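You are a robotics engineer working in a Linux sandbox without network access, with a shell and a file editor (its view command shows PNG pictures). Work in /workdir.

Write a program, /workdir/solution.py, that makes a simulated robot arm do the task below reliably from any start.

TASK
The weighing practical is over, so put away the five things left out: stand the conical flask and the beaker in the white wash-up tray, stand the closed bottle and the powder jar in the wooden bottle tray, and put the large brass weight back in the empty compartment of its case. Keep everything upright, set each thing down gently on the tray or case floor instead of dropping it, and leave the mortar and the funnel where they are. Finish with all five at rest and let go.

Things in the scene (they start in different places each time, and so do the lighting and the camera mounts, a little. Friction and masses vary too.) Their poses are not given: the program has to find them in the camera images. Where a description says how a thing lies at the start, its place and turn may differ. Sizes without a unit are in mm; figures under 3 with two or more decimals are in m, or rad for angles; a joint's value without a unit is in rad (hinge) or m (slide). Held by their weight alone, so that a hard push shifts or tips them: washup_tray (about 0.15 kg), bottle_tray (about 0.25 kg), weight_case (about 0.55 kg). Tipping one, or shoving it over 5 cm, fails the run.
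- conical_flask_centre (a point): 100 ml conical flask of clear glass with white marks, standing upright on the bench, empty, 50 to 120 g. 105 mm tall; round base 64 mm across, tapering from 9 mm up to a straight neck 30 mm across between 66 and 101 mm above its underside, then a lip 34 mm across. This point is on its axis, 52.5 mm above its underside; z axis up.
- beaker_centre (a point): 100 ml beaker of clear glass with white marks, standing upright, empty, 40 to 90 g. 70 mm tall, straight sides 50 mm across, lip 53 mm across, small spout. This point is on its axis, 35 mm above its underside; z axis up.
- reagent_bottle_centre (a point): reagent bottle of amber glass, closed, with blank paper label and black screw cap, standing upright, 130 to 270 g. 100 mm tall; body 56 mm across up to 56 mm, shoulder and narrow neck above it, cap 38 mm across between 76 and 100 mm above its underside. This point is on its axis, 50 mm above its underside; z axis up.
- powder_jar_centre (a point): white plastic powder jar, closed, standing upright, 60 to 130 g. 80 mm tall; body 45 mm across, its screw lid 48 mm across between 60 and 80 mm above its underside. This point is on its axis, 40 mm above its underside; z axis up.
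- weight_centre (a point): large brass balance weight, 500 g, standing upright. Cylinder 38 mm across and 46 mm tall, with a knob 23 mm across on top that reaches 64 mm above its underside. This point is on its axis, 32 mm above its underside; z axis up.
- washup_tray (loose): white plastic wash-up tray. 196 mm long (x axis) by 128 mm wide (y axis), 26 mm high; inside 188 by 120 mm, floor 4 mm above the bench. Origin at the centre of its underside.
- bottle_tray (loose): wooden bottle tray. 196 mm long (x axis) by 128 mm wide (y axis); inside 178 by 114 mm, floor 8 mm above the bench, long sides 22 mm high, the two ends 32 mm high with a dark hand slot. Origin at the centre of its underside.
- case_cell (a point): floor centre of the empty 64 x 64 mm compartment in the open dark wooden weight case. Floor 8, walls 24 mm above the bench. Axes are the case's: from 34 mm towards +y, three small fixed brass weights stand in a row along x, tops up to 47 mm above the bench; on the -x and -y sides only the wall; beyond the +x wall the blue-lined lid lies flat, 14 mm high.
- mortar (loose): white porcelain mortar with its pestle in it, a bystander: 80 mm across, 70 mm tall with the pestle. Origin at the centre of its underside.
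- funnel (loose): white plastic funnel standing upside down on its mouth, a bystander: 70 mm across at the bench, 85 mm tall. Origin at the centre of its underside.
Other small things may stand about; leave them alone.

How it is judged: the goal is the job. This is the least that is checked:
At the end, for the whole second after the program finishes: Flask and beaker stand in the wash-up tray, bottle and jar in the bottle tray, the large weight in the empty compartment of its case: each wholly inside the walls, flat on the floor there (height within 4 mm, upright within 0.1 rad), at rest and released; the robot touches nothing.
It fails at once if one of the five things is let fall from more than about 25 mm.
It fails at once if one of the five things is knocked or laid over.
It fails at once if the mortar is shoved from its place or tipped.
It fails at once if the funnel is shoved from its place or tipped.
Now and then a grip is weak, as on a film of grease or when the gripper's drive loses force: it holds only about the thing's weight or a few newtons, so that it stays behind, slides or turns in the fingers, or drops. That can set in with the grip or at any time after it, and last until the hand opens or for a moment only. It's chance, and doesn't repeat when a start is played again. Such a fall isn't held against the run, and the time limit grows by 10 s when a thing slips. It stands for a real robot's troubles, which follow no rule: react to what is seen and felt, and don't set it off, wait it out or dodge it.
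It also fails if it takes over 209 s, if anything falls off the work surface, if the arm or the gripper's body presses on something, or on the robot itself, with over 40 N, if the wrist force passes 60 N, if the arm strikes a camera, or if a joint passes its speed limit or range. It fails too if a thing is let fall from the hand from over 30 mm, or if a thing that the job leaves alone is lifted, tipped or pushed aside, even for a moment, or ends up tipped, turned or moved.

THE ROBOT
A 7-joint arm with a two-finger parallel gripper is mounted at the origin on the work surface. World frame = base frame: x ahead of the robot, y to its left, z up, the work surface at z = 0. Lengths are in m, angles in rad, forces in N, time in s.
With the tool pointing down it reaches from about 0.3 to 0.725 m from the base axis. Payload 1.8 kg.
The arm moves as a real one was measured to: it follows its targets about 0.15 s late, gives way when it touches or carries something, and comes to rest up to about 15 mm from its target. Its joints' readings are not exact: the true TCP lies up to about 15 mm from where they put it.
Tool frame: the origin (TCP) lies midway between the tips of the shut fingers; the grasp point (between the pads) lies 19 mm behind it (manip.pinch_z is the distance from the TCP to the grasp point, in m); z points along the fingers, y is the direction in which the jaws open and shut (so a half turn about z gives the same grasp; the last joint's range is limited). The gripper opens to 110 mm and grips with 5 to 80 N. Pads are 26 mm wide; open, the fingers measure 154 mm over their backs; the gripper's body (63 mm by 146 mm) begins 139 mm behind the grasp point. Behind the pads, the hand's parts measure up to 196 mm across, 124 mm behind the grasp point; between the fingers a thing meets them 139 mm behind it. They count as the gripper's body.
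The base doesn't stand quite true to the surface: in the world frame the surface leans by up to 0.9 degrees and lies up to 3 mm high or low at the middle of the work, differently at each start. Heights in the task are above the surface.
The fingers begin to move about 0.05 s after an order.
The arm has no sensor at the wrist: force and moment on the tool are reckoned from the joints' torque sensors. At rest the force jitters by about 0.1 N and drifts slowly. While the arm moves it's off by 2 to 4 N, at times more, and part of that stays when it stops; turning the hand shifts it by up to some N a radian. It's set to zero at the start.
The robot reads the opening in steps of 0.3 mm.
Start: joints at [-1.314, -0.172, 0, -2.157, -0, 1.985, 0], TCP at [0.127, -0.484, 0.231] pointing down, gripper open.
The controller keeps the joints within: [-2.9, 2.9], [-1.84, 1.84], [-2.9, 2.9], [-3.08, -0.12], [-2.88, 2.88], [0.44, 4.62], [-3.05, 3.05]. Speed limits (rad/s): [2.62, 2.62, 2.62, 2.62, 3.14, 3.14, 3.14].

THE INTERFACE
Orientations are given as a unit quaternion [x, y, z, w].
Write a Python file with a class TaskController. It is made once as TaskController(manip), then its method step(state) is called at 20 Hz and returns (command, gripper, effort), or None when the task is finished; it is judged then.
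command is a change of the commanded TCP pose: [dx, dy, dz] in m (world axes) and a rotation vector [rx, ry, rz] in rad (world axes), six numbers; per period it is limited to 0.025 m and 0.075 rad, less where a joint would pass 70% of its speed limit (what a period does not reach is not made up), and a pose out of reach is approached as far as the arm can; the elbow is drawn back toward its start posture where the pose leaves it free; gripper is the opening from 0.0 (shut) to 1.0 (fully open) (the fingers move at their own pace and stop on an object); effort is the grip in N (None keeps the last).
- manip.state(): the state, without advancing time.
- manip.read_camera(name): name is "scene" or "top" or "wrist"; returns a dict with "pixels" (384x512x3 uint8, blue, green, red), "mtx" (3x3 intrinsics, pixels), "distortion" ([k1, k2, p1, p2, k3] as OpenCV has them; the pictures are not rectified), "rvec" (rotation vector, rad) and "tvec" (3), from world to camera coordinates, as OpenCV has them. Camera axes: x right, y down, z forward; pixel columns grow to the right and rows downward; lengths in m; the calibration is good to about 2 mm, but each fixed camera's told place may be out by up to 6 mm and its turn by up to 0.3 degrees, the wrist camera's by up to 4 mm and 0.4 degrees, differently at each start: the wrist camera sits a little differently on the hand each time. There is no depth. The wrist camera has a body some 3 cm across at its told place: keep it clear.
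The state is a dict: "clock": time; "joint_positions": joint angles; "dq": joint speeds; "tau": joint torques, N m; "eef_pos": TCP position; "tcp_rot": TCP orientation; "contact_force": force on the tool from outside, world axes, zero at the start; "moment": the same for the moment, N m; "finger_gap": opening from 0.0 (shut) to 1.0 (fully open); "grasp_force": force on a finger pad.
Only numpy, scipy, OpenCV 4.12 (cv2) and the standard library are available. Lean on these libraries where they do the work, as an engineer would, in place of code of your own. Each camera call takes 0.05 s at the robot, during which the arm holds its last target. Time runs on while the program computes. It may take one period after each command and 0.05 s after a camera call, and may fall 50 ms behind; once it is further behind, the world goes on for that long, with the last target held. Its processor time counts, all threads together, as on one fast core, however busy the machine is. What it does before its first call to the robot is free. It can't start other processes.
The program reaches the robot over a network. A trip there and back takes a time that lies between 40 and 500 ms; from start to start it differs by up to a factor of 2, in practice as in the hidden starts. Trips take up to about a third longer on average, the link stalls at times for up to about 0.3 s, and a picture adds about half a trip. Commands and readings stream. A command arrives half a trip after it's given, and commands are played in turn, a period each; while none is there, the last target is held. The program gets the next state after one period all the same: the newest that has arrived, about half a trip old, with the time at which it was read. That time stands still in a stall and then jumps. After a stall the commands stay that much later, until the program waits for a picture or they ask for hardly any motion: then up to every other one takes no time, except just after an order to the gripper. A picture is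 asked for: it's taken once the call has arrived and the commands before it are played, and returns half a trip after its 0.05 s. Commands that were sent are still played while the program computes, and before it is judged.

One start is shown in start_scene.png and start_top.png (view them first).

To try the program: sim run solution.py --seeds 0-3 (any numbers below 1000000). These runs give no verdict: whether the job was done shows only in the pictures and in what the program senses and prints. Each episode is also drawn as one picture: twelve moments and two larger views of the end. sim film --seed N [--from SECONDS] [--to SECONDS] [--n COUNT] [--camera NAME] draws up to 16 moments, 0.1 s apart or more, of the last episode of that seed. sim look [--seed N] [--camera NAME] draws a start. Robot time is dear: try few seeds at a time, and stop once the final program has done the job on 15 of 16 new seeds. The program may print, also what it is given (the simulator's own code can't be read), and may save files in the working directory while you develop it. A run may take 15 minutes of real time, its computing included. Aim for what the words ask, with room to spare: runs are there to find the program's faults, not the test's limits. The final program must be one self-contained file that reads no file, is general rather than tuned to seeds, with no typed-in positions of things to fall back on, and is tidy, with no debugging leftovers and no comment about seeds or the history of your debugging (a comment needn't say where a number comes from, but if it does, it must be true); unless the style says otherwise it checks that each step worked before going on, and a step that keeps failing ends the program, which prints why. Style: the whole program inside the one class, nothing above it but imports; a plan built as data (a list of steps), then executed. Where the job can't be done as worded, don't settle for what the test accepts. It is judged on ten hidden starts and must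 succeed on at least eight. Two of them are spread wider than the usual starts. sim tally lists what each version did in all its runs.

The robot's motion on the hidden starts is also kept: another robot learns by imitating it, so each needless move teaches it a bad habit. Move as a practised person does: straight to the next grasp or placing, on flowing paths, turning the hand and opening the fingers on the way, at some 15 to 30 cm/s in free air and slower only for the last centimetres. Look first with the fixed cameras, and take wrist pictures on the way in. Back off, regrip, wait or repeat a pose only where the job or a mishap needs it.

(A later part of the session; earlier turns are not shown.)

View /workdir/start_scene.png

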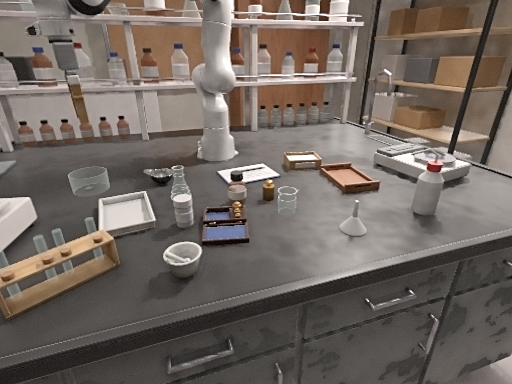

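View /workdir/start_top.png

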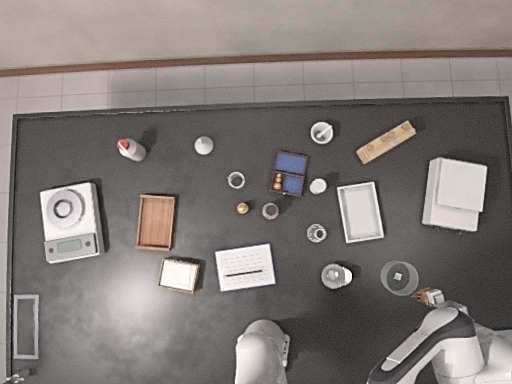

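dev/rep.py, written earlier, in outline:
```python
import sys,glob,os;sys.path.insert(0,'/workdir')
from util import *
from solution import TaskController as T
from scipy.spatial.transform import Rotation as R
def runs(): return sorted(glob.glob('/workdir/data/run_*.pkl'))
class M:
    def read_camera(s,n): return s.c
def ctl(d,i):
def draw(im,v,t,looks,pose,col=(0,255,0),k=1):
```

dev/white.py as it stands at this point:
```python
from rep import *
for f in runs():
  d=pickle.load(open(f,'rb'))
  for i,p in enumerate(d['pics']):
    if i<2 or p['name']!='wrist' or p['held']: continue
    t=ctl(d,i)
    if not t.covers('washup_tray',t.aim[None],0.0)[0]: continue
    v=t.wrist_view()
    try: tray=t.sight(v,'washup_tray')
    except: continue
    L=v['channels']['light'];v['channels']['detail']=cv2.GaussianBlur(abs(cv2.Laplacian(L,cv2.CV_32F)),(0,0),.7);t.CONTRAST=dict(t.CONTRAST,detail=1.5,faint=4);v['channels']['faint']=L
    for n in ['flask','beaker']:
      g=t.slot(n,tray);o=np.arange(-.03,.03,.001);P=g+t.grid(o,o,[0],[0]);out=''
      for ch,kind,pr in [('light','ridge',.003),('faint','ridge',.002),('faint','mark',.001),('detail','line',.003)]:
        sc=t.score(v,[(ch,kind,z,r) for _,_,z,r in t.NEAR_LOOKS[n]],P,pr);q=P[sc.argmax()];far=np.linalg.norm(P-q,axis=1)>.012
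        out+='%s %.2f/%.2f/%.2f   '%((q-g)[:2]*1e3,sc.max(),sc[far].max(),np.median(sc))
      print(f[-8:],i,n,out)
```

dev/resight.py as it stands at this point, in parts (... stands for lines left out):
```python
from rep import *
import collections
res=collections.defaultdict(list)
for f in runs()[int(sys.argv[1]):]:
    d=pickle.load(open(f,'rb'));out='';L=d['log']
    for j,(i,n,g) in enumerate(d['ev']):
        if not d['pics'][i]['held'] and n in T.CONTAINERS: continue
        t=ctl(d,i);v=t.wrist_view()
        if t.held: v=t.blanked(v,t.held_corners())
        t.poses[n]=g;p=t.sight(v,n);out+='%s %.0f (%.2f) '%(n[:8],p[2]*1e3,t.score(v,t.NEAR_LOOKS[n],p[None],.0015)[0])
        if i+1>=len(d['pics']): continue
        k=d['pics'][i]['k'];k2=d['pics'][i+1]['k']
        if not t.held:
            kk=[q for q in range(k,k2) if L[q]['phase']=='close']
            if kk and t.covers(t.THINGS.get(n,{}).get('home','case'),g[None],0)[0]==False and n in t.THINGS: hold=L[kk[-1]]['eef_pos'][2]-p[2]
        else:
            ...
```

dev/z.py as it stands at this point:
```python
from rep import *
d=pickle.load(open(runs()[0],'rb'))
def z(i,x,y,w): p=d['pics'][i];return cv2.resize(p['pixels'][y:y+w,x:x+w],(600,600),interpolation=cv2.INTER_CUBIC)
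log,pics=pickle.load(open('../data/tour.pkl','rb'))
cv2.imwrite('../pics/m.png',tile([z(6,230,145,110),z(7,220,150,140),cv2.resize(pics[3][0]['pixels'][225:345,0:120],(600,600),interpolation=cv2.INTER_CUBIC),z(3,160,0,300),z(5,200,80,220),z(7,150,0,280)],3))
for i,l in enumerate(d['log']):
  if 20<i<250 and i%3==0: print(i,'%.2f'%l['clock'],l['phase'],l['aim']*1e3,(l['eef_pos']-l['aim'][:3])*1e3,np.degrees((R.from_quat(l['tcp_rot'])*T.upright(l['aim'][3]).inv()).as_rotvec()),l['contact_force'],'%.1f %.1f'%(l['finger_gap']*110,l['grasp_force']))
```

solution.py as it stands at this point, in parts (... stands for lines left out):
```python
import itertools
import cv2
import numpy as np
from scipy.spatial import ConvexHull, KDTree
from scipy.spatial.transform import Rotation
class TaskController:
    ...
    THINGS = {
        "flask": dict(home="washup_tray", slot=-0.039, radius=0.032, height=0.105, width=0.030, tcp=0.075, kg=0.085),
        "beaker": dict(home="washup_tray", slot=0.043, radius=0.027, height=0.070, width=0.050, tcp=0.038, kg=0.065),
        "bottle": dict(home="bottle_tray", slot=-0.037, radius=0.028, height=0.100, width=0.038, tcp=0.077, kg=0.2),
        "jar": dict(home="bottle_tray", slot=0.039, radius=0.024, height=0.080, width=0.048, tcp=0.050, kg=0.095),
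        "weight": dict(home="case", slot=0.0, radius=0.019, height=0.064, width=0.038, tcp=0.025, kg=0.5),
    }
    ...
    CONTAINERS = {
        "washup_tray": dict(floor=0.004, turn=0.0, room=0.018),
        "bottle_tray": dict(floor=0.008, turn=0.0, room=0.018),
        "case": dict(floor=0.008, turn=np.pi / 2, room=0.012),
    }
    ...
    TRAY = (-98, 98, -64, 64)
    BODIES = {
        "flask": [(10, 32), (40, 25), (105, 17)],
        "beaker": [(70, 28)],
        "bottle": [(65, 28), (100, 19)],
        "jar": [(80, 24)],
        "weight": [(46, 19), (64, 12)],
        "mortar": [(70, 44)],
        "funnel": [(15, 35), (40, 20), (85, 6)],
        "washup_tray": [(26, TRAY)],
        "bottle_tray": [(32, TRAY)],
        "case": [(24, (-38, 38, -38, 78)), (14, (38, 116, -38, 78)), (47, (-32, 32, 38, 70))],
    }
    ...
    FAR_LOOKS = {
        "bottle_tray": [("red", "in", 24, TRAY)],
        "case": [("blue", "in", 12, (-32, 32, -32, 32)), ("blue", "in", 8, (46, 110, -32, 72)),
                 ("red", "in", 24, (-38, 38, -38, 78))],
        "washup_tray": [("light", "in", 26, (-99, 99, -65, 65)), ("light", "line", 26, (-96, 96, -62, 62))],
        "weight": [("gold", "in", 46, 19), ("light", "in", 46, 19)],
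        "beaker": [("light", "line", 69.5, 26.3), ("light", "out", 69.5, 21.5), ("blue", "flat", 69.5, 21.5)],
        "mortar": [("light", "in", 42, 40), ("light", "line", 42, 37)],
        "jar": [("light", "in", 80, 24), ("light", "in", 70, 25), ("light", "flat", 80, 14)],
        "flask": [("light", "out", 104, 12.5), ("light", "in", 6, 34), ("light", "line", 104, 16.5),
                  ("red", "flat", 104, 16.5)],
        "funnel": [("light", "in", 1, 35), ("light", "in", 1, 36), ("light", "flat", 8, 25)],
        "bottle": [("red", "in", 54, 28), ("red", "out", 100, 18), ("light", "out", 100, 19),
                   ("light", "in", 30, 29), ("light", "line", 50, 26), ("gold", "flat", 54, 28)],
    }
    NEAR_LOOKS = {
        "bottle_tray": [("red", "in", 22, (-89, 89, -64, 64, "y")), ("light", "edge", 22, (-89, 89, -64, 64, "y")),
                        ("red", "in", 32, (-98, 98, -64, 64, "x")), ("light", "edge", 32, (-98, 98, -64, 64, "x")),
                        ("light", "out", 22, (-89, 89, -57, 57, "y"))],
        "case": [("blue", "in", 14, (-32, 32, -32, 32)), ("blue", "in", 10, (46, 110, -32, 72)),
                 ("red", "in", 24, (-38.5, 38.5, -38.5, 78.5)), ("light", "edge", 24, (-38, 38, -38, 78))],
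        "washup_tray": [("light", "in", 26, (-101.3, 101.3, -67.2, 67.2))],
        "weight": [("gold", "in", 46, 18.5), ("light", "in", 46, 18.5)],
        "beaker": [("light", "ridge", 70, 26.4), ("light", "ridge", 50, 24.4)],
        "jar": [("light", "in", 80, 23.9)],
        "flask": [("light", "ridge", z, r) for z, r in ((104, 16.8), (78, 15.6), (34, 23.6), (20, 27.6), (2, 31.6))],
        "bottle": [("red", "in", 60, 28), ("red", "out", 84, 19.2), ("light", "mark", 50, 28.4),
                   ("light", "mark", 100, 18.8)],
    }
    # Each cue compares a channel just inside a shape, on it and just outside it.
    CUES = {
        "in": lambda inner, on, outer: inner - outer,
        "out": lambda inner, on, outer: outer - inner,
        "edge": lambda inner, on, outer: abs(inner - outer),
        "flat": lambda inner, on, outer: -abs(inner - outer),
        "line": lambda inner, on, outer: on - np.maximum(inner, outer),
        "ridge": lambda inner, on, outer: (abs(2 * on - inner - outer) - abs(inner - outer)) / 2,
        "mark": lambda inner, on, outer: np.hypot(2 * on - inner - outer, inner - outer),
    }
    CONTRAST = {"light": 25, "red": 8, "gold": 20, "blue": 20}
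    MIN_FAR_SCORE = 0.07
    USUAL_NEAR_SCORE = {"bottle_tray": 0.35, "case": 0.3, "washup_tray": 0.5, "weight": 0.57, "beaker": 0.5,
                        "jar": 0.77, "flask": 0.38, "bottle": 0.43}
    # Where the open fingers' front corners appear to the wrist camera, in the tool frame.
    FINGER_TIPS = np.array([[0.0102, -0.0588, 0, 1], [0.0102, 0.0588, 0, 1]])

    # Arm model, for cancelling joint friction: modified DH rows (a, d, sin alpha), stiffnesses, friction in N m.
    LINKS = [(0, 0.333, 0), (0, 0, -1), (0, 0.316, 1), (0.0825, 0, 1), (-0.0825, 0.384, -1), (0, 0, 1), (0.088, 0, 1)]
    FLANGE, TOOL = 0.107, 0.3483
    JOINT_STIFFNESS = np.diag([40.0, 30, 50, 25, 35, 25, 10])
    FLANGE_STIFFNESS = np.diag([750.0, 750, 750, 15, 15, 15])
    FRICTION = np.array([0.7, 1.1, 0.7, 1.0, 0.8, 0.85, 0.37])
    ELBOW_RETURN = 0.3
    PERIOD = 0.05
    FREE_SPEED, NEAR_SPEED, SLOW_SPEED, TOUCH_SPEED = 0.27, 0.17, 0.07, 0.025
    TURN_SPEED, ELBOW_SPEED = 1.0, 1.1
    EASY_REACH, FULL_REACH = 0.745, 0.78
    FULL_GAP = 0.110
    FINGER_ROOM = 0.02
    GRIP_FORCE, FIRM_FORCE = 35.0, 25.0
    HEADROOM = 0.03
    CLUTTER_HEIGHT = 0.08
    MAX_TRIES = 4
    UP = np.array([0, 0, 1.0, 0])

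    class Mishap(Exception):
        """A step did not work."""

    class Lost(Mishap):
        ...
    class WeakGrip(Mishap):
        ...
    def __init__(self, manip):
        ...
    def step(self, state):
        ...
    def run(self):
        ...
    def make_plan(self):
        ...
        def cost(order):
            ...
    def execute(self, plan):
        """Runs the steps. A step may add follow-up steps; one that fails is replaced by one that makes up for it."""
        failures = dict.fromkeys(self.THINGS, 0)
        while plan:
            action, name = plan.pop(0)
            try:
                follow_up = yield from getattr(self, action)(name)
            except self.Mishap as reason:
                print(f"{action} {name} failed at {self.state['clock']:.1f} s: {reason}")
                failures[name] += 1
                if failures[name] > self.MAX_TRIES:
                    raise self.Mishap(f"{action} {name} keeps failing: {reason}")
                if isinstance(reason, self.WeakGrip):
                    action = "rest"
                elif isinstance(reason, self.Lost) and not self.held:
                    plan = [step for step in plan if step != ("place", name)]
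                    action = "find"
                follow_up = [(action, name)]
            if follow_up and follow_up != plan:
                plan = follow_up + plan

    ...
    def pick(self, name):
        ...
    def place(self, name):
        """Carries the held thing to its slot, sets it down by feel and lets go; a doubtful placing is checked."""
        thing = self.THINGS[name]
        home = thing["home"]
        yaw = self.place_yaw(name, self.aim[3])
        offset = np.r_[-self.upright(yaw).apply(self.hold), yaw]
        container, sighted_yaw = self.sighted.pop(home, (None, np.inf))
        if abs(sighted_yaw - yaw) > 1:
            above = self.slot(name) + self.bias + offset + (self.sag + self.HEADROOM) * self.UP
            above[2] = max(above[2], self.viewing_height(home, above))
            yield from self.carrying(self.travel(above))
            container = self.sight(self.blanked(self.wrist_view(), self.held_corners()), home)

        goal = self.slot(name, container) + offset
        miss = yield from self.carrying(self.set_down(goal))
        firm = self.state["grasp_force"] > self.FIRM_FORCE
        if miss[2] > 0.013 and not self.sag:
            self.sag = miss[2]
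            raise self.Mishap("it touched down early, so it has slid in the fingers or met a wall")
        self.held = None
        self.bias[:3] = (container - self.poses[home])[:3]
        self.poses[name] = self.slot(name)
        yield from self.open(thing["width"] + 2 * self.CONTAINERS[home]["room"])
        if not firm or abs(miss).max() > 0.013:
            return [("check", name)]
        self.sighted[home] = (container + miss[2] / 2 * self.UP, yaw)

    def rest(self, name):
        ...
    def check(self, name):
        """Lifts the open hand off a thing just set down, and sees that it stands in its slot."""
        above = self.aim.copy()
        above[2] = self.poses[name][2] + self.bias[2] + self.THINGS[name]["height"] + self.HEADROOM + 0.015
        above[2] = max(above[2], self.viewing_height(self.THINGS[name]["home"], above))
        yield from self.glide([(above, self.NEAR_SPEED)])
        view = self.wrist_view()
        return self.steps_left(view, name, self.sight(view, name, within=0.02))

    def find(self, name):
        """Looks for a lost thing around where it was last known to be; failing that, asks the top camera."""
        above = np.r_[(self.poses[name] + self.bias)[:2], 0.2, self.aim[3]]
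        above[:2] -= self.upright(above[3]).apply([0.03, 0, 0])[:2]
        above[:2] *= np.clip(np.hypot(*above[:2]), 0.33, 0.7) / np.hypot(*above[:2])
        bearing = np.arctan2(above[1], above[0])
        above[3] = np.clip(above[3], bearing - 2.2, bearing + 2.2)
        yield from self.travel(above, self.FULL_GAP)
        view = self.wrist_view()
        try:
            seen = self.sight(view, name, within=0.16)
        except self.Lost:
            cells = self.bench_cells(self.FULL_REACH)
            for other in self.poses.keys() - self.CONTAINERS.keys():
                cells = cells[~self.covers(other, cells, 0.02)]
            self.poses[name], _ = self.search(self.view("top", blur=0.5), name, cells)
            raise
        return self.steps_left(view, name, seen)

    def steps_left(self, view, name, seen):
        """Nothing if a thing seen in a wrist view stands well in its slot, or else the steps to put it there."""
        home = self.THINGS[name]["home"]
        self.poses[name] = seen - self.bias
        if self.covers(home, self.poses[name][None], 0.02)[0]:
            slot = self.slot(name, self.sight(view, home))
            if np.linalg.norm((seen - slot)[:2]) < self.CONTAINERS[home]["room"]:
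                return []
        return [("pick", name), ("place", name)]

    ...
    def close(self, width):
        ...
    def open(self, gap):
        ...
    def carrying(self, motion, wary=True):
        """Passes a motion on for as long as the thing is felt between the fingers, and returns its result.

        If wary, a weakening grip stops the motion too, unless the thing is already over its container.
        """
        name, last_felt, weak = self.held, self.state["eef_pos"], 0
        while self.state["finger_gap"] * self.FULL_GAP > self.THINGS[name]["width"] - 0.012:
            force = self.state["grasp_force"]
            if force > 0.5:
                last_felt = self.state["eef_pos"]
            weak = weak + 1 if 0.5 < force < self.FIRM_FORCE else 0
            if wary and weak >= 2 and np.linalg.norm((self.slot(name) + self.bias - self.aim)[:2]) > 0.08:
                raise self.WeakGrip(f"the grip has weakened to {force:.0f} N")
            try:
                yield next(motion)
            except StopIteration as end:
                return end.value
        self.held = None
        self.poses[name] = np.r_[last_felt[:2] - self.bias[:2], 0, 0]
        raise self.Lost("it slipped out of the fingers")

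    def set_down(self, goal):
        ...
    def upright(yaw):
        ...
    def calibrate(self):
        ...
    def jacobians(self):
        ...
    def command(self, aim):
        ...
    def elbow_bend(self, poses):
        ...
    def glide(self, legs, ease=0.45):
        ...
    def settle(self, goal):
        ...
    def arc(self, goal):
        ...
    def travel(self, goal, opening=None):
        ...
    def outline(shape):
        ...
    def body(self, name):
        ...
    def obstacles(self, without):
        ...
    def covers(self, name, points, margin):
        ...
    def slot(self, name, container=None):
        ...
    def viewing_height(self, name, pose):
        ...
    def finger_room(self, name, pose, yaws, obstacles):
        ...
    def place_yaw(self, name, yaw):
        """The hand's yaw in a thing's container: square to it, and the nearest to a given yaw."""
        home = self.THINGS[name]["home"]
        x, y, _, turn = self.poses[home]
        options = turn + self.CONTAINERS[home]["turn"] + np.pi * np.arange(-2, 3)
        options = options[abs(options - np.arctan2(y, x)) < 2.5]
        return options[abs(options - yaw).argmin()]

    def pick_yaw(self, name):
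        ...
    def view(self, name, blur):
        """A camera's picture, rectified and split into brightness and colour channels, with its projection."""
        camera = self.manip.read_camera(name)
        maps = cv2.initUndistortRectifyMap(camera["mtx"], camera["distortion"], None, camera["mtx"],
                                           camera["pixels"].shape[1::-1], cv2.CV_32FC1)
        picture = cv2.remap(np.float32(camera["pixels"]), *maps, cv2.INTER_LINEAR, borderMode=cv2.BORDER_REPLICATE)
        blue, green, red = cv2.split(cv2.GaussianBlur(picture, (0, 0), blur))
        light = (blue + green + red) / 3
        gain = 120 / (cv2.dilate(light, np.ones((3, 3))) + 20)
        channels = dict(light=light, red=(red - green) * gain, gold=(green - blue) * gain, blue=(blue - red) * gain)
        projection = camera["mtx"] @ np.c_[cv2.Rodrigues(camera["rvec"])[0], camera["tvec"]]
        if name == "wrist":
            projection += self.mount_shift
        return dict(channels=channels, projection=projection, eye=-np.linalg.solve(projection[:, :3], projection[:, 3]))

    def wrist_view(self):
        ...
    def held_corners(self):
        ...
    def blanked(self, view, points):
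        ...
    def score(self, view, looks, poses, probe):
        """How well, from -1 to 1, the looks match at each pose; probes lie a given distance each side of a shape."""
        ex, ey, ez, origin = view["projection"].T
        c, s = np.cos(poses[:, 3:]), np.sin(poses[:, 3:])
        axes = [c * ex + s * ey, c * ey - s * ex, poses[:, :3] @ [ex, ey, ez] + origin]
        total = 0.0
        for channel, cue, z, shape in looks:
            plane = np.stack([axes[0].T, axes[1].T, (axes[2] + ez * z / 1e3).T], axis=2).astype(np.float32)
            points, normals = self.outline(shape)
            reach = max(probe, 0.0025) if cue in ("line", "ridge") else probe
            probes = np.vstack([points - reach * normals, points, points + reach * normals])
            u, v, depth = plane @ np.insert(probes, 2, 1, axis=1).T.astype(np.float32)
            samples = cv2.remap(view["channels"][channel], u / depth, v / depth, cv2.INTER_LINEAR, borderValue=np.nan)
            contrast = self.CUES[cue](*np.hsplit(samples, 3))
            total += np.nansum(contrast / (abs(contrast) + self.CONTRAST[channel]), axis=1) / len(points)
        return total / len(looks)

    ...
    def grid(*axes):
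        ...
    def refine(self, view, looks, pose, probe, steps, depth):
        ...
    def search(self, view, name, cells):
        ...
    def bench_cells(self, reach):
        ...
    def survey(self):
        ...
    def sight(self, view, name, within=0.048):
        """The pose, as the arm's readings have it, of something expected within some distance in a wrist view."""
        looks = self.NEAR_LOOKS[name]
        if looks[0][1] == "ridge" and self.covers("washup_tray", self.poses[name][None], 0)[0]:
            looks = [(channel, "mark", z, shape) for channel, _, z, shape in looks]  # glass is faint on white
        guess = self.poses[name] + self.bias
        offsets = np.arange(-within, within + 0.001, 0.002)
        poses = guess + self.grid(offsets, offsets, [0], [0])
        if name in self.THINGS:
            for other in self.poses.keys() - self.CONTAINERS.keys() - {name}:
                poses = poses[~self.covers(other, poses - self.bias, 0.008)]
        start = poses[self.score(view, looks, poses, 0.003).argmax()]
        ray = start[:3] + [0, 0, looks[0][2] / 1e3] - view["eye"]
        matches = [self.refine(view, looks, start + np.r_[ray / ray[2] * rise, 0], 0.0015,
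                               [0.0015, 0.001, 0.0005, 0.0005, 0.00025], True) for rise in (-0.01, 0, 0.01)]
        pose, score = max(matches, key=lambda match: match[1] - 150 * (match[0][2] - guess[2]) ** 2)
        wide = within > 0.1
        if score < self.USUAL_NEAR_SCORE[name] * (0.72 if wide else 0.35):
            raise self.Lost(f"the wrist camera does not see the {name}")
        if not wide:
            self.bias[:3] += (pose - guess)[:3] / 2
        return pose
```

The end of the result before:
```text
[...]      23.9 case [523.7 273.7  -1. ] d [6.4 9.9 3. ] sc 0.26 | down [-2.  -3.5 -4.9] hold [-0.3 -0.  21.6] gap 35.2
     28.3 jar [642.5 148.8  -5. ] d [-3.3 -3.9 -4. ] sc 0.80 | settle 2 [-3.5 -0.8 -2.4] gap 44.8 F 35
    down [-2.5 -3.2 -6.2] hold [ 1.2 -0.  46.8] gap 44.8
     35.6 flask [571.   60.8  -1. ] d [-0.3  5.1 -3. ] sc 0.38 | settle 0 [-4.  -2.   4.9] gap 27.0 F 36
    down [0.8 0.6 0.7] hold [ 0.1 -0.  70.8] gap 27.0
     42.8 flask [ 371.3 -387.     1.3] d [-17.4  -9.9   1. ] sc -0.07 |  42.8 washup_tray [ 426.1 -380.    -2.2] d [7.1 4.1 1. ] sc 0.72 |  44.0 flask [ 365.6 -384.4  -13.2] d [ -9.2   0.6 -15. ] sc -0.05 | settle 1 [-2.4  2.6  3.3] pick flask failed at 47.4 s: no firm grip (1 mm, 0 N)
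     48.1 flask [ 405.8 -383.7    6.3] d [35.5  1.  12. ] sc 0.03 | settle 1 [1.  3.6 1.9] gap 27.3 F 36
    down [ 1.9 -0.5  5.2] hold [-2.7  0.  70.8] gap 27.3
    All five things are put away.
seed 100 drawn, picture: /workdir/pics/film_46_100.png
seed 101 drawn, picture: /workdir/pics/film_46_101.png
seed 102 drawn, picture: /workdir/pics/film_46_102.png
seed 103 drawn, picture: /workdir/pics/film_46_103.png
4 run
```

```bash
cd /workdir/dev; cat > white.py <<'E'
from rep import *
import collections
ims=[]
for f in runs():
  d=pickle.load(open(f,'rb'))
  for i,p in enumerate(d['pics']):
    if i<2 or p['name']!='wrist' or p['held']: continue
    t=ctl(d,i)
    if not t.covers('washup_tray',t.aim[None],0.0)[0]: continue
    tr=t.poses['washup_tray'];tr[3]-=np.pi*np.round((tr[3]-np.arctan2(tr[1],tr[0]))/np.pi)
    v=t.wrist_view()
    try: tray=t.sight(v,'washup_tray')
    except: continue
    L=v['channels']['light'];t.CONTRAST=dict(t.CONTRAST,detail=2,faint=4,det2=4);v['channels']['faint']=L
    v['channels']['detail']=cv2.GaussianBlur(abs(cv2.Laplacian(L,cv2.CV_32F)),(0,0),1.)
    for n in ['flask','beaker']:
      g=t.slot(n,tray);o=np.arange(-.06,.06,.0015);P=g+t.grid(o,o,[0],[0]);out=''
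      N=t.NEAR_LOOKS[n];z,r=N[0][2:];base=('detail','in',2,33 if n=='flask' else 27)
      for looks in [[('faint','ridge',z,r) for _,_,z,r in N],[('detail','line',z,r) for _,_,z,r in N],[('detail','line',z,r),('faint','ridge',z,r)],[('detail','line',z,r),('faint','ridge',z,r)]+[('faint','ridge',z,r) for _,_,z,r in N[1:]]]:
        sc=t.score(v,looks,P,.003);near=np.linalg.norm(P-g,axis=1)<.012;q=P[near][sc[near].argmax()];far=np.linalg.norm(P-q,axis=1)>.012
        q,s=t.refine(v,looks,q,.003,[.001,.001,.0005],True)
        out+='%3.0f %3.0f %3.0f %5.2f/%5.2f  | '%(*(q-g)[:3]*1e3,s,sc[far].max())
      print(f[-8:],i,n[:5],out)
E
python3 white.py; python3 rep.py ../data/run_224251_138.pkl
```

View /workdir/pics/m.png

```text
_795.pkl 14 flask  -5  -1  -6  0.37/ 0.10  |  -1  -1   2  0.14/-0.01  |   2  -1   6  0.81/ 0.10  |  -3  -2  -2  0.41/ 0.07  | 
_795.pkl 14 beake   7   1  -2  0.30/ 0.22  |   6  -2   4  0.30/-0.00  |   7  -1  10  0.28/ 0.13  |   6  -2   6  0.24/ 0.13  | 
_464.pkl 5 flask  -0  -4  -2  0.26/ 0.20  |  -1  -1   0  0.05/ 0.00  |  -0  -1   4  0.61/ 0.15  |  -4  -3  -6  0.29/ 0.14  | 
_464.pkl 5 beake -10   3   0  0.04/ 0.26  |  -6  -2  -6 -0.02/ 0.05  |  -8   1   6  0.02/ 0.11  |  -7  -4  -2  0.02/ 0.09  | 
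_982.pkl 11 flask   7  -2   4  0.18/ 0.12  |   5  -5  -4  0.01/ 0.01  |   9  -2  10  0.36/ 0.10  |   7  -2   6  0.21/ 0.09  | 
_982.pkl 11 beake  -3  -3  -2  0.32/ 0.17  |  -4  -4   4  0.12/ 0.01  |  -0  -5  -2  0.13/ 0.09  |  -3  -5   2  0.18/ 0.06  | 
_982.pkl 12 flask   7  -2  -4  0.23/ 0.13  |   5  -4 -10 -0.05/-0.08  |   6  -2   4  0.34/ 0.08  |   7  -2   8  0.24/ 0.06  | 
_982.pkl 12 beake  -1  -4  -2  0.30/ 0.10  |  -3  -4  -4  0.22/-0.00  |  -1  -4  -6  0.26/ 0.05  |  -1  -4  -6  0.29/ 0.03  | 
_714.pkl 16 flask   2  -5   2  0.24/ 0.10  |  -1  -7 -10 -0.02/-0.00  |   2  -4   6  0.41/ 0.11  |   2  -5   2  0.27/ 0.06  | 
_714.pkl 16 beake   1  -1  -2  0.42/ 0.16  |   1  -3 -10  0.06/-0.01  |   3  -2 -10  0.25/ 0.05  |   2  -3 -10  0.29/ 0.06  | 
_934.pkl 13 flask   2  -4  -8  0.17/ 0.11  |   1  -4 -10 -0.01/-0.01  |   2  -4   2  0.30/ 0.16  |   3  -4  -6  0.16/ 0.06  | 
_934.pkl 13 beake   0  -3  -2  0.34/ 0.12  |   1  -3  -8  0.06/-0.02  |   0  -5 -10  0.39/ 0.04  |   1  -3  -6  0.29/ 0.03  | 
_138.pkl 10 flask  -5   3  -2  0.10/ 0.10  |   2  -2   0  0.03/ 0.00  |   5  -0  10  0.29/ 0.10  |   0  -2  -2  0.15/ 0.05  | 
_138.pkl 10 beake   1  -1  -6  0.47/ 0.15  |   2  -1   0  0.10/-0.03  |   1  -2  -6  0.30/ 0.06  |   1  -1  -8  0.38/ 0.04  | 
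_138.pkl 11 flask   3  -6 -10  0.29/ 0.19  |   3  -2   2  0.08/ 0.00  |   4  -1   8  0.45/ 0.25  |   5  -1  10  0.27/ 0.15  | 
_138.pkl 11 beake   2  -1   6  0.42/ 0.16  |   2  -2   0  0.14/ 0.02  |   4  -3 -10  0.32/ 0.08  |   3  -2  -4  0.32/ 0.07  | 
_138.pkl 12 flask   9   0   0  0.11/ 0.21  |  -4   5   2 -0.09/ 0.01  |  -5   7  -2  0.08/ 0.28  |   9   0   0  0.07/ 0.20  | 
_138.pkl 12 beake   2  -2  -2  0.42/ 0.19  |   2  -1   2  0.20/ 0.01  |   2  -4 -10  0.36/ 0.12  |   3  -2  -6  0.36/ 0.09  | 
_338.pkl 10 flask   6  -3   8  0.22/ 0.10  |   1  -4 -10  0.01/ 0.00  |   4  -4   4  0.30/ 0.12  |   5  -3   6  0.20/ 0.07  | 
_338.pkl 10 beake   3  -3   6  0.16/ 0.09  |   4  -4  -2 -0.02/-0.05  |   5   3  -2  0.04/ 0.02  |   4  -5  -6  0.14/ 0.02  |
```

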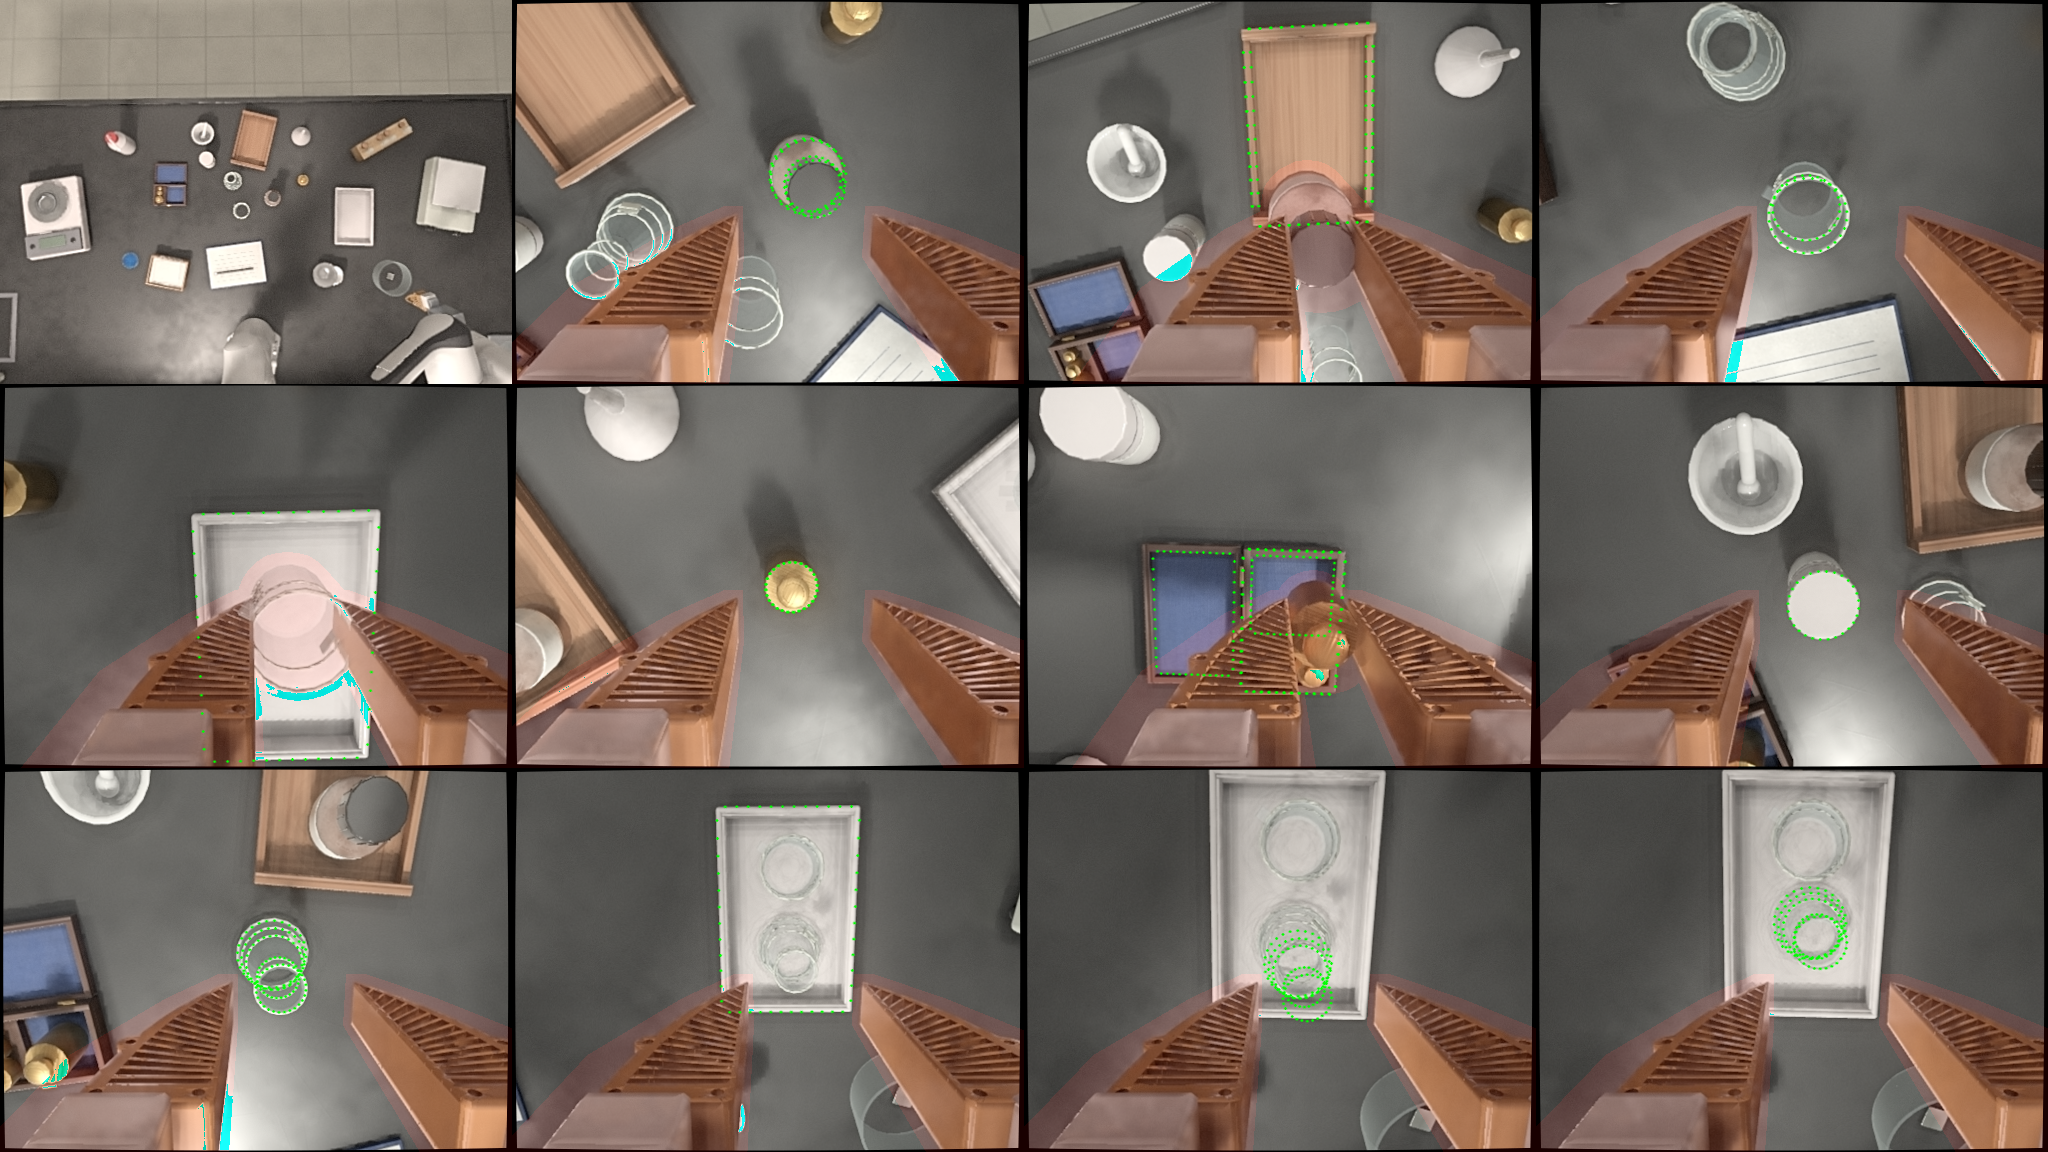

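```bash
cd /workdir; python3 - <<'E'
s=open('solution.py').read()
def between(a,b,new):
    global s
    i=s.index(a);j=s.index(b,i) if b else len(s);s=s[:i]+new+s[j:]
def rep(a,b,n=1):
    global s
    assert s.count(a)==n,(a,s.count(a));s=s.replace(a,b)
rep('''                   ("light", "mark", 100, 18.8)],
''','''                   ("light", "mark", 100, 18.8)],
        "flask on white": [("faint", "ridge", 104, 16.8), ("detail", "line", 104, 16.8)],
        "beaker on white": [("faint", "ridge", 70, 26.4), ("detail", "line", 70, 26.4), ("faint", "ridge", 50, 24.4)],
''')
rep('{"light": 25, ','{"light": 25, "faint": 4, "detail": 2, ')
rep('"flask": 0.38, "bottle": 0.43}','"flask": 0.38, "bottle": 0.43, "flask on white": 0.33, "beaker on white": 0.27}')
rep('''        channels = dict(light=light, red=(red - green) * gain, gold=(green - blue) * gain, blue=(blue - red) * gain)
''','''        detail = cv2.GaussianBlur(abs(cv2.Laplacian(light, cv2.CV_32F)), (0, 0), 1.0)
        channels = dict(light=light, faint=light, detail=detail,
                        red=(red - green) * gain, gold=(green - blue) * gain, blue=(blue - red) * gain)
''')
between('''        looks = self.NEAR_LOOKS[name]
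''','''        guess =''','''        guise = f"{name} on white"
        if guise not in self.NEAR_LOOKS or not self.covers("washup_tray", self.poses[name][None], 0)[0]:
            guise = name
        looks = self.NEAR_LOOKS[guise]
''')
rep("self.USUAL_NEAR_SCORE[name]","self.USUAL_NEAR_SCORE[guise]")
rep('''        view = self.wrist_view()
        return self.steps_left(view, name, self.sight(view, name, within=0.02))
''','''        view = self.wrist_view()
        self.bias[:3] = (self.sight(view, home) - self.poses[home])[:3]
        self.sight(view, name, within=0.01)
''')
rep('''        above = self.aim.copy()
''','''        home = self.THINGS[name]["home"]
        above = self.aim.copy()
''')
rep('self.viewing_height(self.THINGS[name]["home"], above)','self.viewing_height(home, above)')
between('''        return self.steps_left(view, name, seen)''','''        self.poses[name] = seen - self.bias''','''        home = self.THINGS[name]["home"]
''')
rep('''"""Looks for a lost thing around where it was last known to be; failing that, asks the top camera."""''','''"""Looks for a lost thing around where it was last known to be, and returns the steps still needed for it.

        If it is not there, the top camera says where to look on the next try.
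        """''')
rep('''            slot = self.slot(name, self.sight(view, home))
''','''            slot = self.slot(name, self.sight(view, home))
            self.poses[name] = seen - self.bias
''') if 0 else None
open('solution.py','w').write(s)
E
awk 'length>120{print FNR": "length}' solution.py; grep -n "def check" -A42 solution.py; cd dev; cat > white2.py <<'E'
from rep import *
for f in runs():
  d=pickle.load(open(f,'rb'))
  for i,p in enumerate(d['pics']):
    if i<2 or p['name']!='wrist' or p['held']: continue
    t=ctl(d,i)
    if not t.covers('washup_tray',t.aim[None],0.0)[0]: continue
    tr=t.poses['washup_tray'];tr[3]-=np.pi*np.round((tr[3]-np.arctan2(tr[1],tr[0]))/np.pi)
    v=t.wrist_view();tray=t.sight(v,'washup_tray');out=''
    for n in ['flask','beaker']: t.poses[n]=t.slot(n)
    for n in ['flask','beaker']:
      for w in (.01,.048,.16):
        t.bias[:3]=(tray-tr)[:3]
        try: q=t.sight(v,n,within=w);out+='%3.0f %3.0f %3.0f %.2f | '%(*(q-t.slot(n,tray))[:3]*1e3,t.score(v,t.NEAR_LOOKS[n+' on white'],q[None],.0015)[0])
        except t.Lost: out+='      lost       | '
    print(f[-8:],i,out)
E
python3 white2.py
```

```text
272:    def check(self, name):
273-        """Lifts the open hand off a thing just set down, and sees that it stands in its slot."""
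274-        home = self.THINGS[name]["home"]
275-        above = self.aim.copy()
276-        above[2] = self.poses[name][2] + self.bias[2] + self.THINGS[name]["height"] + self.HEADROOM + 0.015
277-        above[2] = max(above[2], self.viewing_height(home, above))
278-        yield from self.glide([(above, self.NEAR_SPEED)])
279-        view = self.wrist_view()
280-        self.bias[:3] = (self.sight(view, home) - self.poses[home])[:3]
281-        self.sight(view, name, within=0.01)
282-
283-    def find(self, name):
284-        """Looks for a lost thing around where it was last known to be, and returns the steps still needed for it.
285-
286-        If it is not there, the top camera says where to look on the next try.
287-        """
288-        above = np.r_[(self.poses[name] + self.bias)[:2], 0.2, self.aim[3]]
289-        above[:2] -= self.upright(above[3]).apply([0.03, 0, 0])[:2]
290-        above[:2] *= np.clip(np.hypot(*above[:2]), 0.33, 0.7) / np.hypot(*above[:2])
291-        bearing = np.arctan2(above[1], above[0])
292-        above[3] = np.clip(above[3], bearing - 2.2, bearing + 2.2)
293-        yield from self.travel(above, self.FULL_GAP)
294-        view = self.wrist_view()
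295-        try:
296-            seen = self.sight(view, name, within=0.16)
297-        except self.Lost:
298-            cells = self.bench_cells(self.FULL_REACH)
299-            for other in self.poses.keys() - self.CONTAINERS.keys():
300-                cells = cells[~self.covers(other, cells, 0.02)]
301-            self.poses[name], _ = self.search(self.view("top", blur=0.5), name, cells)
302-            raise
303-        home = self.THINGS[name]["home"]
304-        self.poses[name] = seen - self.bias
305-        if self.covers(home, self.poses[name][None], 0.02)[0]:
306-            slot = self.slot(name, self.sight(view, home))
307-            if np.linalg.norm((seen - slot)[:2]) < self.CONTAINERS[home]["room"]:
308-                return []
309-        return [("pick", name), ("place", name)]
310-
311-    # ---------------------------------------------------------------- hand
312-
313-    def close(self, width):
314-        """Shuts the fingers gently and checks for a firm grip of the right width; a weak one is renewed once."""
_795.pkl 14   3  -1   6 0.79 |   3  -1   6 0.79 |   3  -1   6 0.79 |   8   1   1 0.10 |   8   1   1 0.10 |       lost       | 
_464.pkl 5  -0  -1   4 0.62 |  -0  -1   4 0.62 |  -0  -1   4 0.62 |       lost       |       lost       |       lost       | 
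_982.pkl 11  10  -1  15 0.35 |  10  -1  15 0.35 |  10  -1  15 0.35 |  -4  -4  -3 0.21 |  -4  -4  -3 0.21 |  -4  -4  -3 0.21 | 
_982.pkl 12   7  -2   6 0.37 |   7  -2   6 0.37 |   7  -2   6 0.37 |  -2  -4  -3 0.28 |  -2  -4  -3 0.28 |  -2  -4  -3 0.28 | 
_714.pkl 16   2  -4   3 0.41 |   2  -4   3 0.41 |   2  -4   3 0.41 |   1  -1  -5 0.21 |   1  -1  -5 0.21 |   1  -1  -5 0.21 | 
_934.pkl 13   2  -4   1 0.29 |   2  -4   1 0.29 |   2  -4   1 0.29 |   1  -3  -4 0.23 |   1  -3  -4 0.23 |   1  -3  -4 0.23 | 
_138.pkl 10   2  -2   4 0.25 |   2  -2   4 0.25 |   2  -2   4 0.25 |   1  -1  -1 0.32 |   1  -1  -1 0.32 |   1  -1  -1 0.32 | 
_138.pkl 11   7  -1  16 0.52 |   7  -1  16 0.52 |   7  -1  16 0.52 |   2  -1   4 0.33 |   2  -1   4 0.33 |   2  -1   4 0.33 | 
_138.pkl 12       lost       |  18  -6   1 0.30 |  18  -6   1 0.30 |   3  -2  -1 0.35 |   3  -2  -1 0.35 |   3  -2  -1 0.35 | 
_338.pkl 10   3  -4   2 0.32 |   3  -4   2 0.32 |   3  -4   2 0.32 |       lost       |       lost       |       lost       |
```

```bash
cd /workdir/dev; sed -i 's/reach = max(probe, 0.0025)/reach = max(probe, 0.003)/' ../solution.py; python3 white2.py | cut -c1-14,72-; sed -i 's/^        t.poses\[n\]=g;p=t.sight(v,n);/        if n in t.THINGS and t.covers(t.THINGS[n]["home"],g[None],0)[0]: continue\n&/' resight.py; python3 resight.py 5 | sed 's/\[[^]]*\]//g'
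```

```text
_795.pkl 14   8   2   0 0.14 |   8   2   0 0.14 |       lost       | 
_464.pkl 5  -0   lost       |       lost       |       lost       | 
_982.pkl 11  13  -5   1 0.20 |  -3  -5   1 0.20 |  -3  -5   1 0.20 | 
_982.pkl 12   2  -4  -3 0.29 |  -2  -4  -3 0.29 |  -2  -4  -3 0.29 | 
_714.pkl 16   2  -3 -14 0.34 |   2  -3 -14 0.34 |   2  -3 -14 0.34 | 
_934.pkl 13   0  -3  -5 0.29 |   0  -3  -5 0.29 |   0  -3  -5 0.29 | 
_138.pkl 10   1  -1  -7 0.37 |   1  -1  -7 0.37 |   1  -1  -7 0.37 | 
_138.pkl 11   3  -2  -3 0.33 |   3  -2  -3 0.33 |   3  -2  -3 0.33 | 
_138.pkl 12   2  -2  -5 0.37 |   2  -2  -5 0.37 |   2  -2  -5 0.37 | 
_338.pkl 10   4  -5  -5 0.14 |   4  -5  -5 0.14 |       lost       | 
jar 1 (0.80) bottle_t 1 (0.40)  flask 3 (0.39) washup_t 4 (0.55)  beaker 2 (0.57) bottle 2 (0.42) weight -1 (0.60) weight 0 (0.56) weight -1 (0.59) case 1 (0.36)  
flask -1 (0.37) washup_t 4 (0.46)  washup_t 6 (0.57)  beaker 4 (0.59) washup_t 4 (0.53)  weight 8 (0.58) case 8 (0.36)  bottle 8 (0.41) bottle_t -2 (0.48)  jar 2 (0.75) 
jar 3 (0.82) bottle_t 8 (0.36)  bottle 8 (0.43) flask 8 (0.42) washup_t 8 (0.55)  beaker 4 (0.50) weight 4 (0.57) case 7 (0.27)  
beaker -1 (0.64) washup_t -3 (0.55)  weight -4 (0.59) case -1 (0.27)  jar -3 (0.84) bottle_t -2 (0.36)  bottle -4 (0.38) flask -1 (0.44) washup_t -4 (0.57)  
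bottle 4 (0.42) bottle 1 (0.42) bottle_t -1 (0.46)  jar -5 (0.79) beaker -0 (0.47) washup_t 8 (0.50)  weight 3 (0.54) weight 1 (0.52) weight 2 (0.55) case 0 (0.37)  flask 1 (0.37) flask 2 (0.34) flask 1 (0.38) washup_t 6 (0.54)  
bottle -2 (0.40) bottle 1 (0.42) bottle_t 0 (0.46)  jar -4 (0.78) beaker 2 (0.60) washup_t 4 (0.55)  weight -1 (0.58) case 4 (0.27)  flask 1 (0.41) flask 2 (0.44) washup_t 7 (0.59)  
bottle 1 (0.40) bottle_t 2 (0.47)  beaker -4 (0.54) washup_t -2 (0.50)  weight -6 (0.56) case -1 (0.26)  jar -5 (0.80) flask -1 (0.40) 
jar -3 (0.82) bottle_t -1 (0.41)  bottle 1 (0.44) weight -5 (0.57) case -0 (0.35)  beaker -3 (0.54) washup_t -10 (0.50)  flask -5 (0.34) 
bottle 3 (0.47) bottle_t 1 (0.45)  beaker 3 (0.59) beaker 0 (0.52) washup_t 3 (0.53)  flask 0 (0.35) weight -3 (0.60) case 1 (0.41)  jar -4 (0.81) 
beaker 1 (0.60) washup_t 1 (0.52)  weight -3 (0.56) case 3 (0.26)  flask -0 (0.34) jar -3 (0.81) bottle_t 0 (0.27)  bottle -1 (0.37) 
jar  -2.4 +- 1.7
flask  0.3 +- 6.2
weight  -2.8 +- 2.8
beaker  -1.0 +- 2.7
bottle  1.3 +- 1.1
```

```bash
cd /workdir; sed -i 's/weak = weak + 1 if 0.5 < force < self.FIRM_FORCE else 0/weak = weak + 1 if force < self.FIRM_FORCE else 0/; s/MAX_TRIES = 4/MAX_FAILURES = 5/; s/self.MAX_TRIES/self.MAX_FAILURES/' solution.py; cd dev; cat > clear.py <<'E'
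from rep import *
ims=[]
for f in runs()[-4:]:
    d=pickle.load(open(f,'rb'));t=ctl(d,2);L=d['log'];prev=None;worst={}
    for tr in ('washup_tray','bottle_tray'):
        p=t.poses[tr];p[3]-=np.pi*np.round((p[3]-np.arctan2(p[1],p[0]))/np.pi)
    ev=[(d['pics'][i]['k'],n,g) for i,n,g in d['ev']];b=np.zeros(3)
    for k,l in enumerate(L):
        nx=[e for e in ev if abs(e[0]-k)==min(abs(e[0]-k) for e in ev)][0]
        if nx[1] in d['poses0'] and np.linalg.norm((nx[2]-d['poses0'][nx[1]])[:2])<.04: b=(nx[2]-d['poses0'][nx[1]])[:3]
        if prev and not l['held'] and np.linalg.norm(l['aim'][:2]-t.slot(prev)[:2])<.04: t.poses[prev]=t.slot(prev)
        prev=l['held'];p=l['eef_pos']-b;h=l['held']
        for o in t.poses:
            if o==h or (h and o==t.THINGS[h]['home'] and np.linalg.norm(p[:2]-t.slot(h)[:2])<.02): continue
            if not h and o in t.THINGS and np.linalg.norm(p[:2]-t.poses[o][:2])<.02: continue
            if not h and o in t.CONTAINERS and t.covers(o,p[None],0)[0]: continue
            B=t.body(o);hd=R.from_quat(l['tcp_rot']).apply([1,0,0]);x,y,z=R.from_euler('z',-np.arctan2(hd[1],hd[0])).apply(B-p).T
            c=np.hypot(np.hypot((abs(x)-.014).clip(0),(abs(y)-l['finger_gap']*.055-np.clip(.005+.45*z,.005,.043)).clip(0)),(-z).clip(0)).min()
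            if h: c=min(c,np.hypot((np.hypot(x,y)-t.THINGS[h]['radius']).clip(0),(-z-t.THINGS[h]['tcp']+.004).clip(0)).min())
            worst[h,o]=min(worst.get((h,o),9),c)
    print(sorted((round(v*1e3),str(k)) for k,v in worst.items())[:5])
    P=np.array([l['eef_pos'] for l in L]);c=np.array([l['clock'] for l in L]);im=np.full((260,1500,3),255,np.uint8)
    g=np.arange(0,c[-1],.1);Q=np.array([np.interp(g,c,a) for a in P.T]).T;v=np.linalg.norm(np.gradient(Q,.1,axis=0),axis=1)
    cv2.polylines(im,[np.int32(np.c_[g*30,255-1000*Q[:,2]])],False,(255,0,0));cv2.polylines(im,[np.int32(np.c_[g*30,255-600*v])],False,(0,0,255));ims.append(im);print('vmax',v.max().round(2),'still',(v<.01).mean().round(2))
cv2.imwrite('../pics/m.png',tile(ims,1))
E
python3 clear.py
```

View /workdir/pics/m.png

```text
[(0, "(None, 'bottle')"), (0, "(None, 'flask')"), (9, "('jar', 'bottle')"), (11, "('flask', 'beaker')"), (26, "('jar', 'mortar')")]
vmax 0.31 still 0.34
[(22, "('flask', 'beaker')"), (24, "('bottle', 'jar')"), (27, "(None, 'beaker')"), (28, "('jar', 'bottle_tray')"), (28, "(None, 'bottle')")]
vmax 0.31 still 0.31
[(0, "(None, 'jar')"), (1, "('jar', 'bottle')"), (8, "(None, 'bottle')"), (17, "('bottle', 'bottle_tray')"), (21, "('beaker', 'funnel')")]
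vmax 0.31 still 0.29
[(11, "('flask', 'beaker')"), (23, "('bottle', 'jar')"), (25, "('weight', 'washup_tray')"), (26, "('jar', 'bottle')"), (28, "(None, 'bottle')")]
vmax 0.31 still 0.3
```

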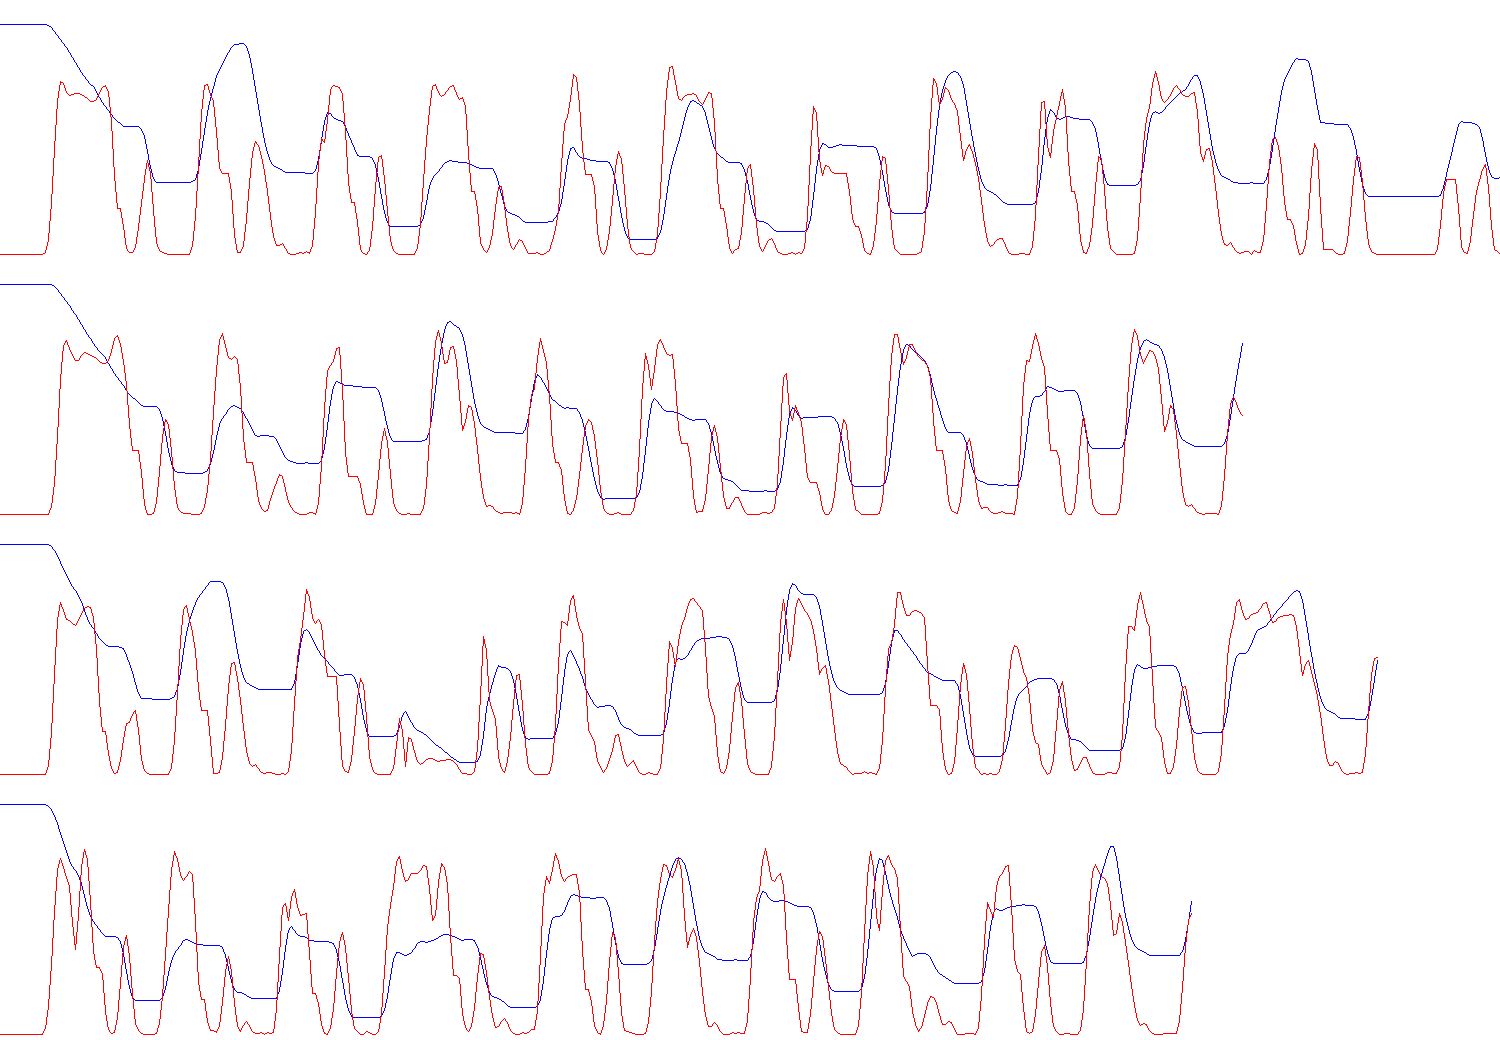

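```bash
cd /workdir/dev; cat > clear.py <<'E'
from rep import *
for f in runs()[-10:]:
    d=pickle.load(open(f,'rb'));t=ctl(d,2);L=d['log'];worst={}
    ch=[(k,L[k-1]['held'],L[k]['held']) for k in range(1,len(L)) if L[k]['held']!=L[k-1]['held']]
    foot=lambda k,n:np.r_[L[k]['eef_pos']-[0,0,t.THINGS[n]['tcp']-.004],0]
    for k,l in enumerate(L):
        p=l['eef_pos'];h=l['held']
        for o in t.THINGS:
            nxt=[c for c in ch if c[0]>k and c[2]==o];prv=[c for c in ch if c[0]<=k and c[1]==o]
            if o==h or (nxt and prv) or not (nxt or prv): continue
            t.poses[o]=foot((nxt[0] if nxt else prv[-1])[0],o)
            if not h and ((nxt and nxt[0][0]-k<10) or (prv and k-prv[-1][0]<12)): continue
            B=t.body(o);hd=R.from_quat(l['tcp_rot']).apply([1,0,0]);x,y,z=R.from_euler('z',-np.arctan2(hd[1],hd[0])).apply(B-p).T;g=l['finger_gap']*.055
            c=np.hypot(np.hypot((abs(x)-.014).clip(0),np.maximum(g-abs(y),abs(y)-g-np.clip(.005+.45*z,.005,.043)).clip(0)),(-z).clip(0)).min()
            if h: c=min(c,np.hypot((np.hypot(x,y)-t.THINGS[h]['radius']).clip(0),(-z-t.THINGS[h]['tcp']+.004).clip(0)).min())
            worst[h,o]=min(worst.get((h,o),9),c)
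    print(f[-8:],sorted((round(v*1e3),str(k)) for k,v in worst.items())[:4])
E
python3 clear.py
```

```text
_309.pkl [(7, "(None, 'weight')"), (11, "(None, 'bottle')"), (14, "(None, 'beaker')"), (14, "(None, 'flask')")]
_464.pkl [(4, "(None, 'flask')"), (7, "(None, 'weight')"), (10, "(None, 'bottle')"), (14, "(None, 'beaker')")]
_823.pkl [(7, "(None, 'bottle')"), (8, "(None, 'weight')"), (13, "(None, 'beaker')"), (15, "(None, 'flask')")]
_982.pkl [(7, "(None, 'weight')"), (9, "(None, 'bottle')"), (10, "('flask', 'beaker')"), (11, "(None, 'beaker')")]
_714.pkl [(7, "(None, 'weight')"), (10, "(None, 'bottle')"), (11, "(None, 'beaker')"), (12, "(None, 'flask')")]
_934.pkl [(6, "(None, 'weight')"), (11, "(None, 'bottle')"), (11, "(None, 'flask')"), (13, "(None, 'beaker')")]
_138.pkl [(0, "('flask', 'beaker')"), (6, "(None, 'weight')"), (10, "(None, 'beaker')"), (11, "(None, 'bottle')")]
_338.pkl [(7, "(None, 'weight')"), (11, "(None, 'bottle')"), (11, "(None, 'flask')"), (12, "(None, 'beaker')")]
_539.pkl [(6, "(None, 'weight')"), (9, "(None, 'bottle')"), (13, "('flask', 'beaker')"), (13, "(None, 'beaker')")]
_592.pkl [(8, "(None, 'weight')"), (11, "(None, 'bottle')"), (14, "(None, 'beaker')"), (14, "(None, 'jar')")]
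```

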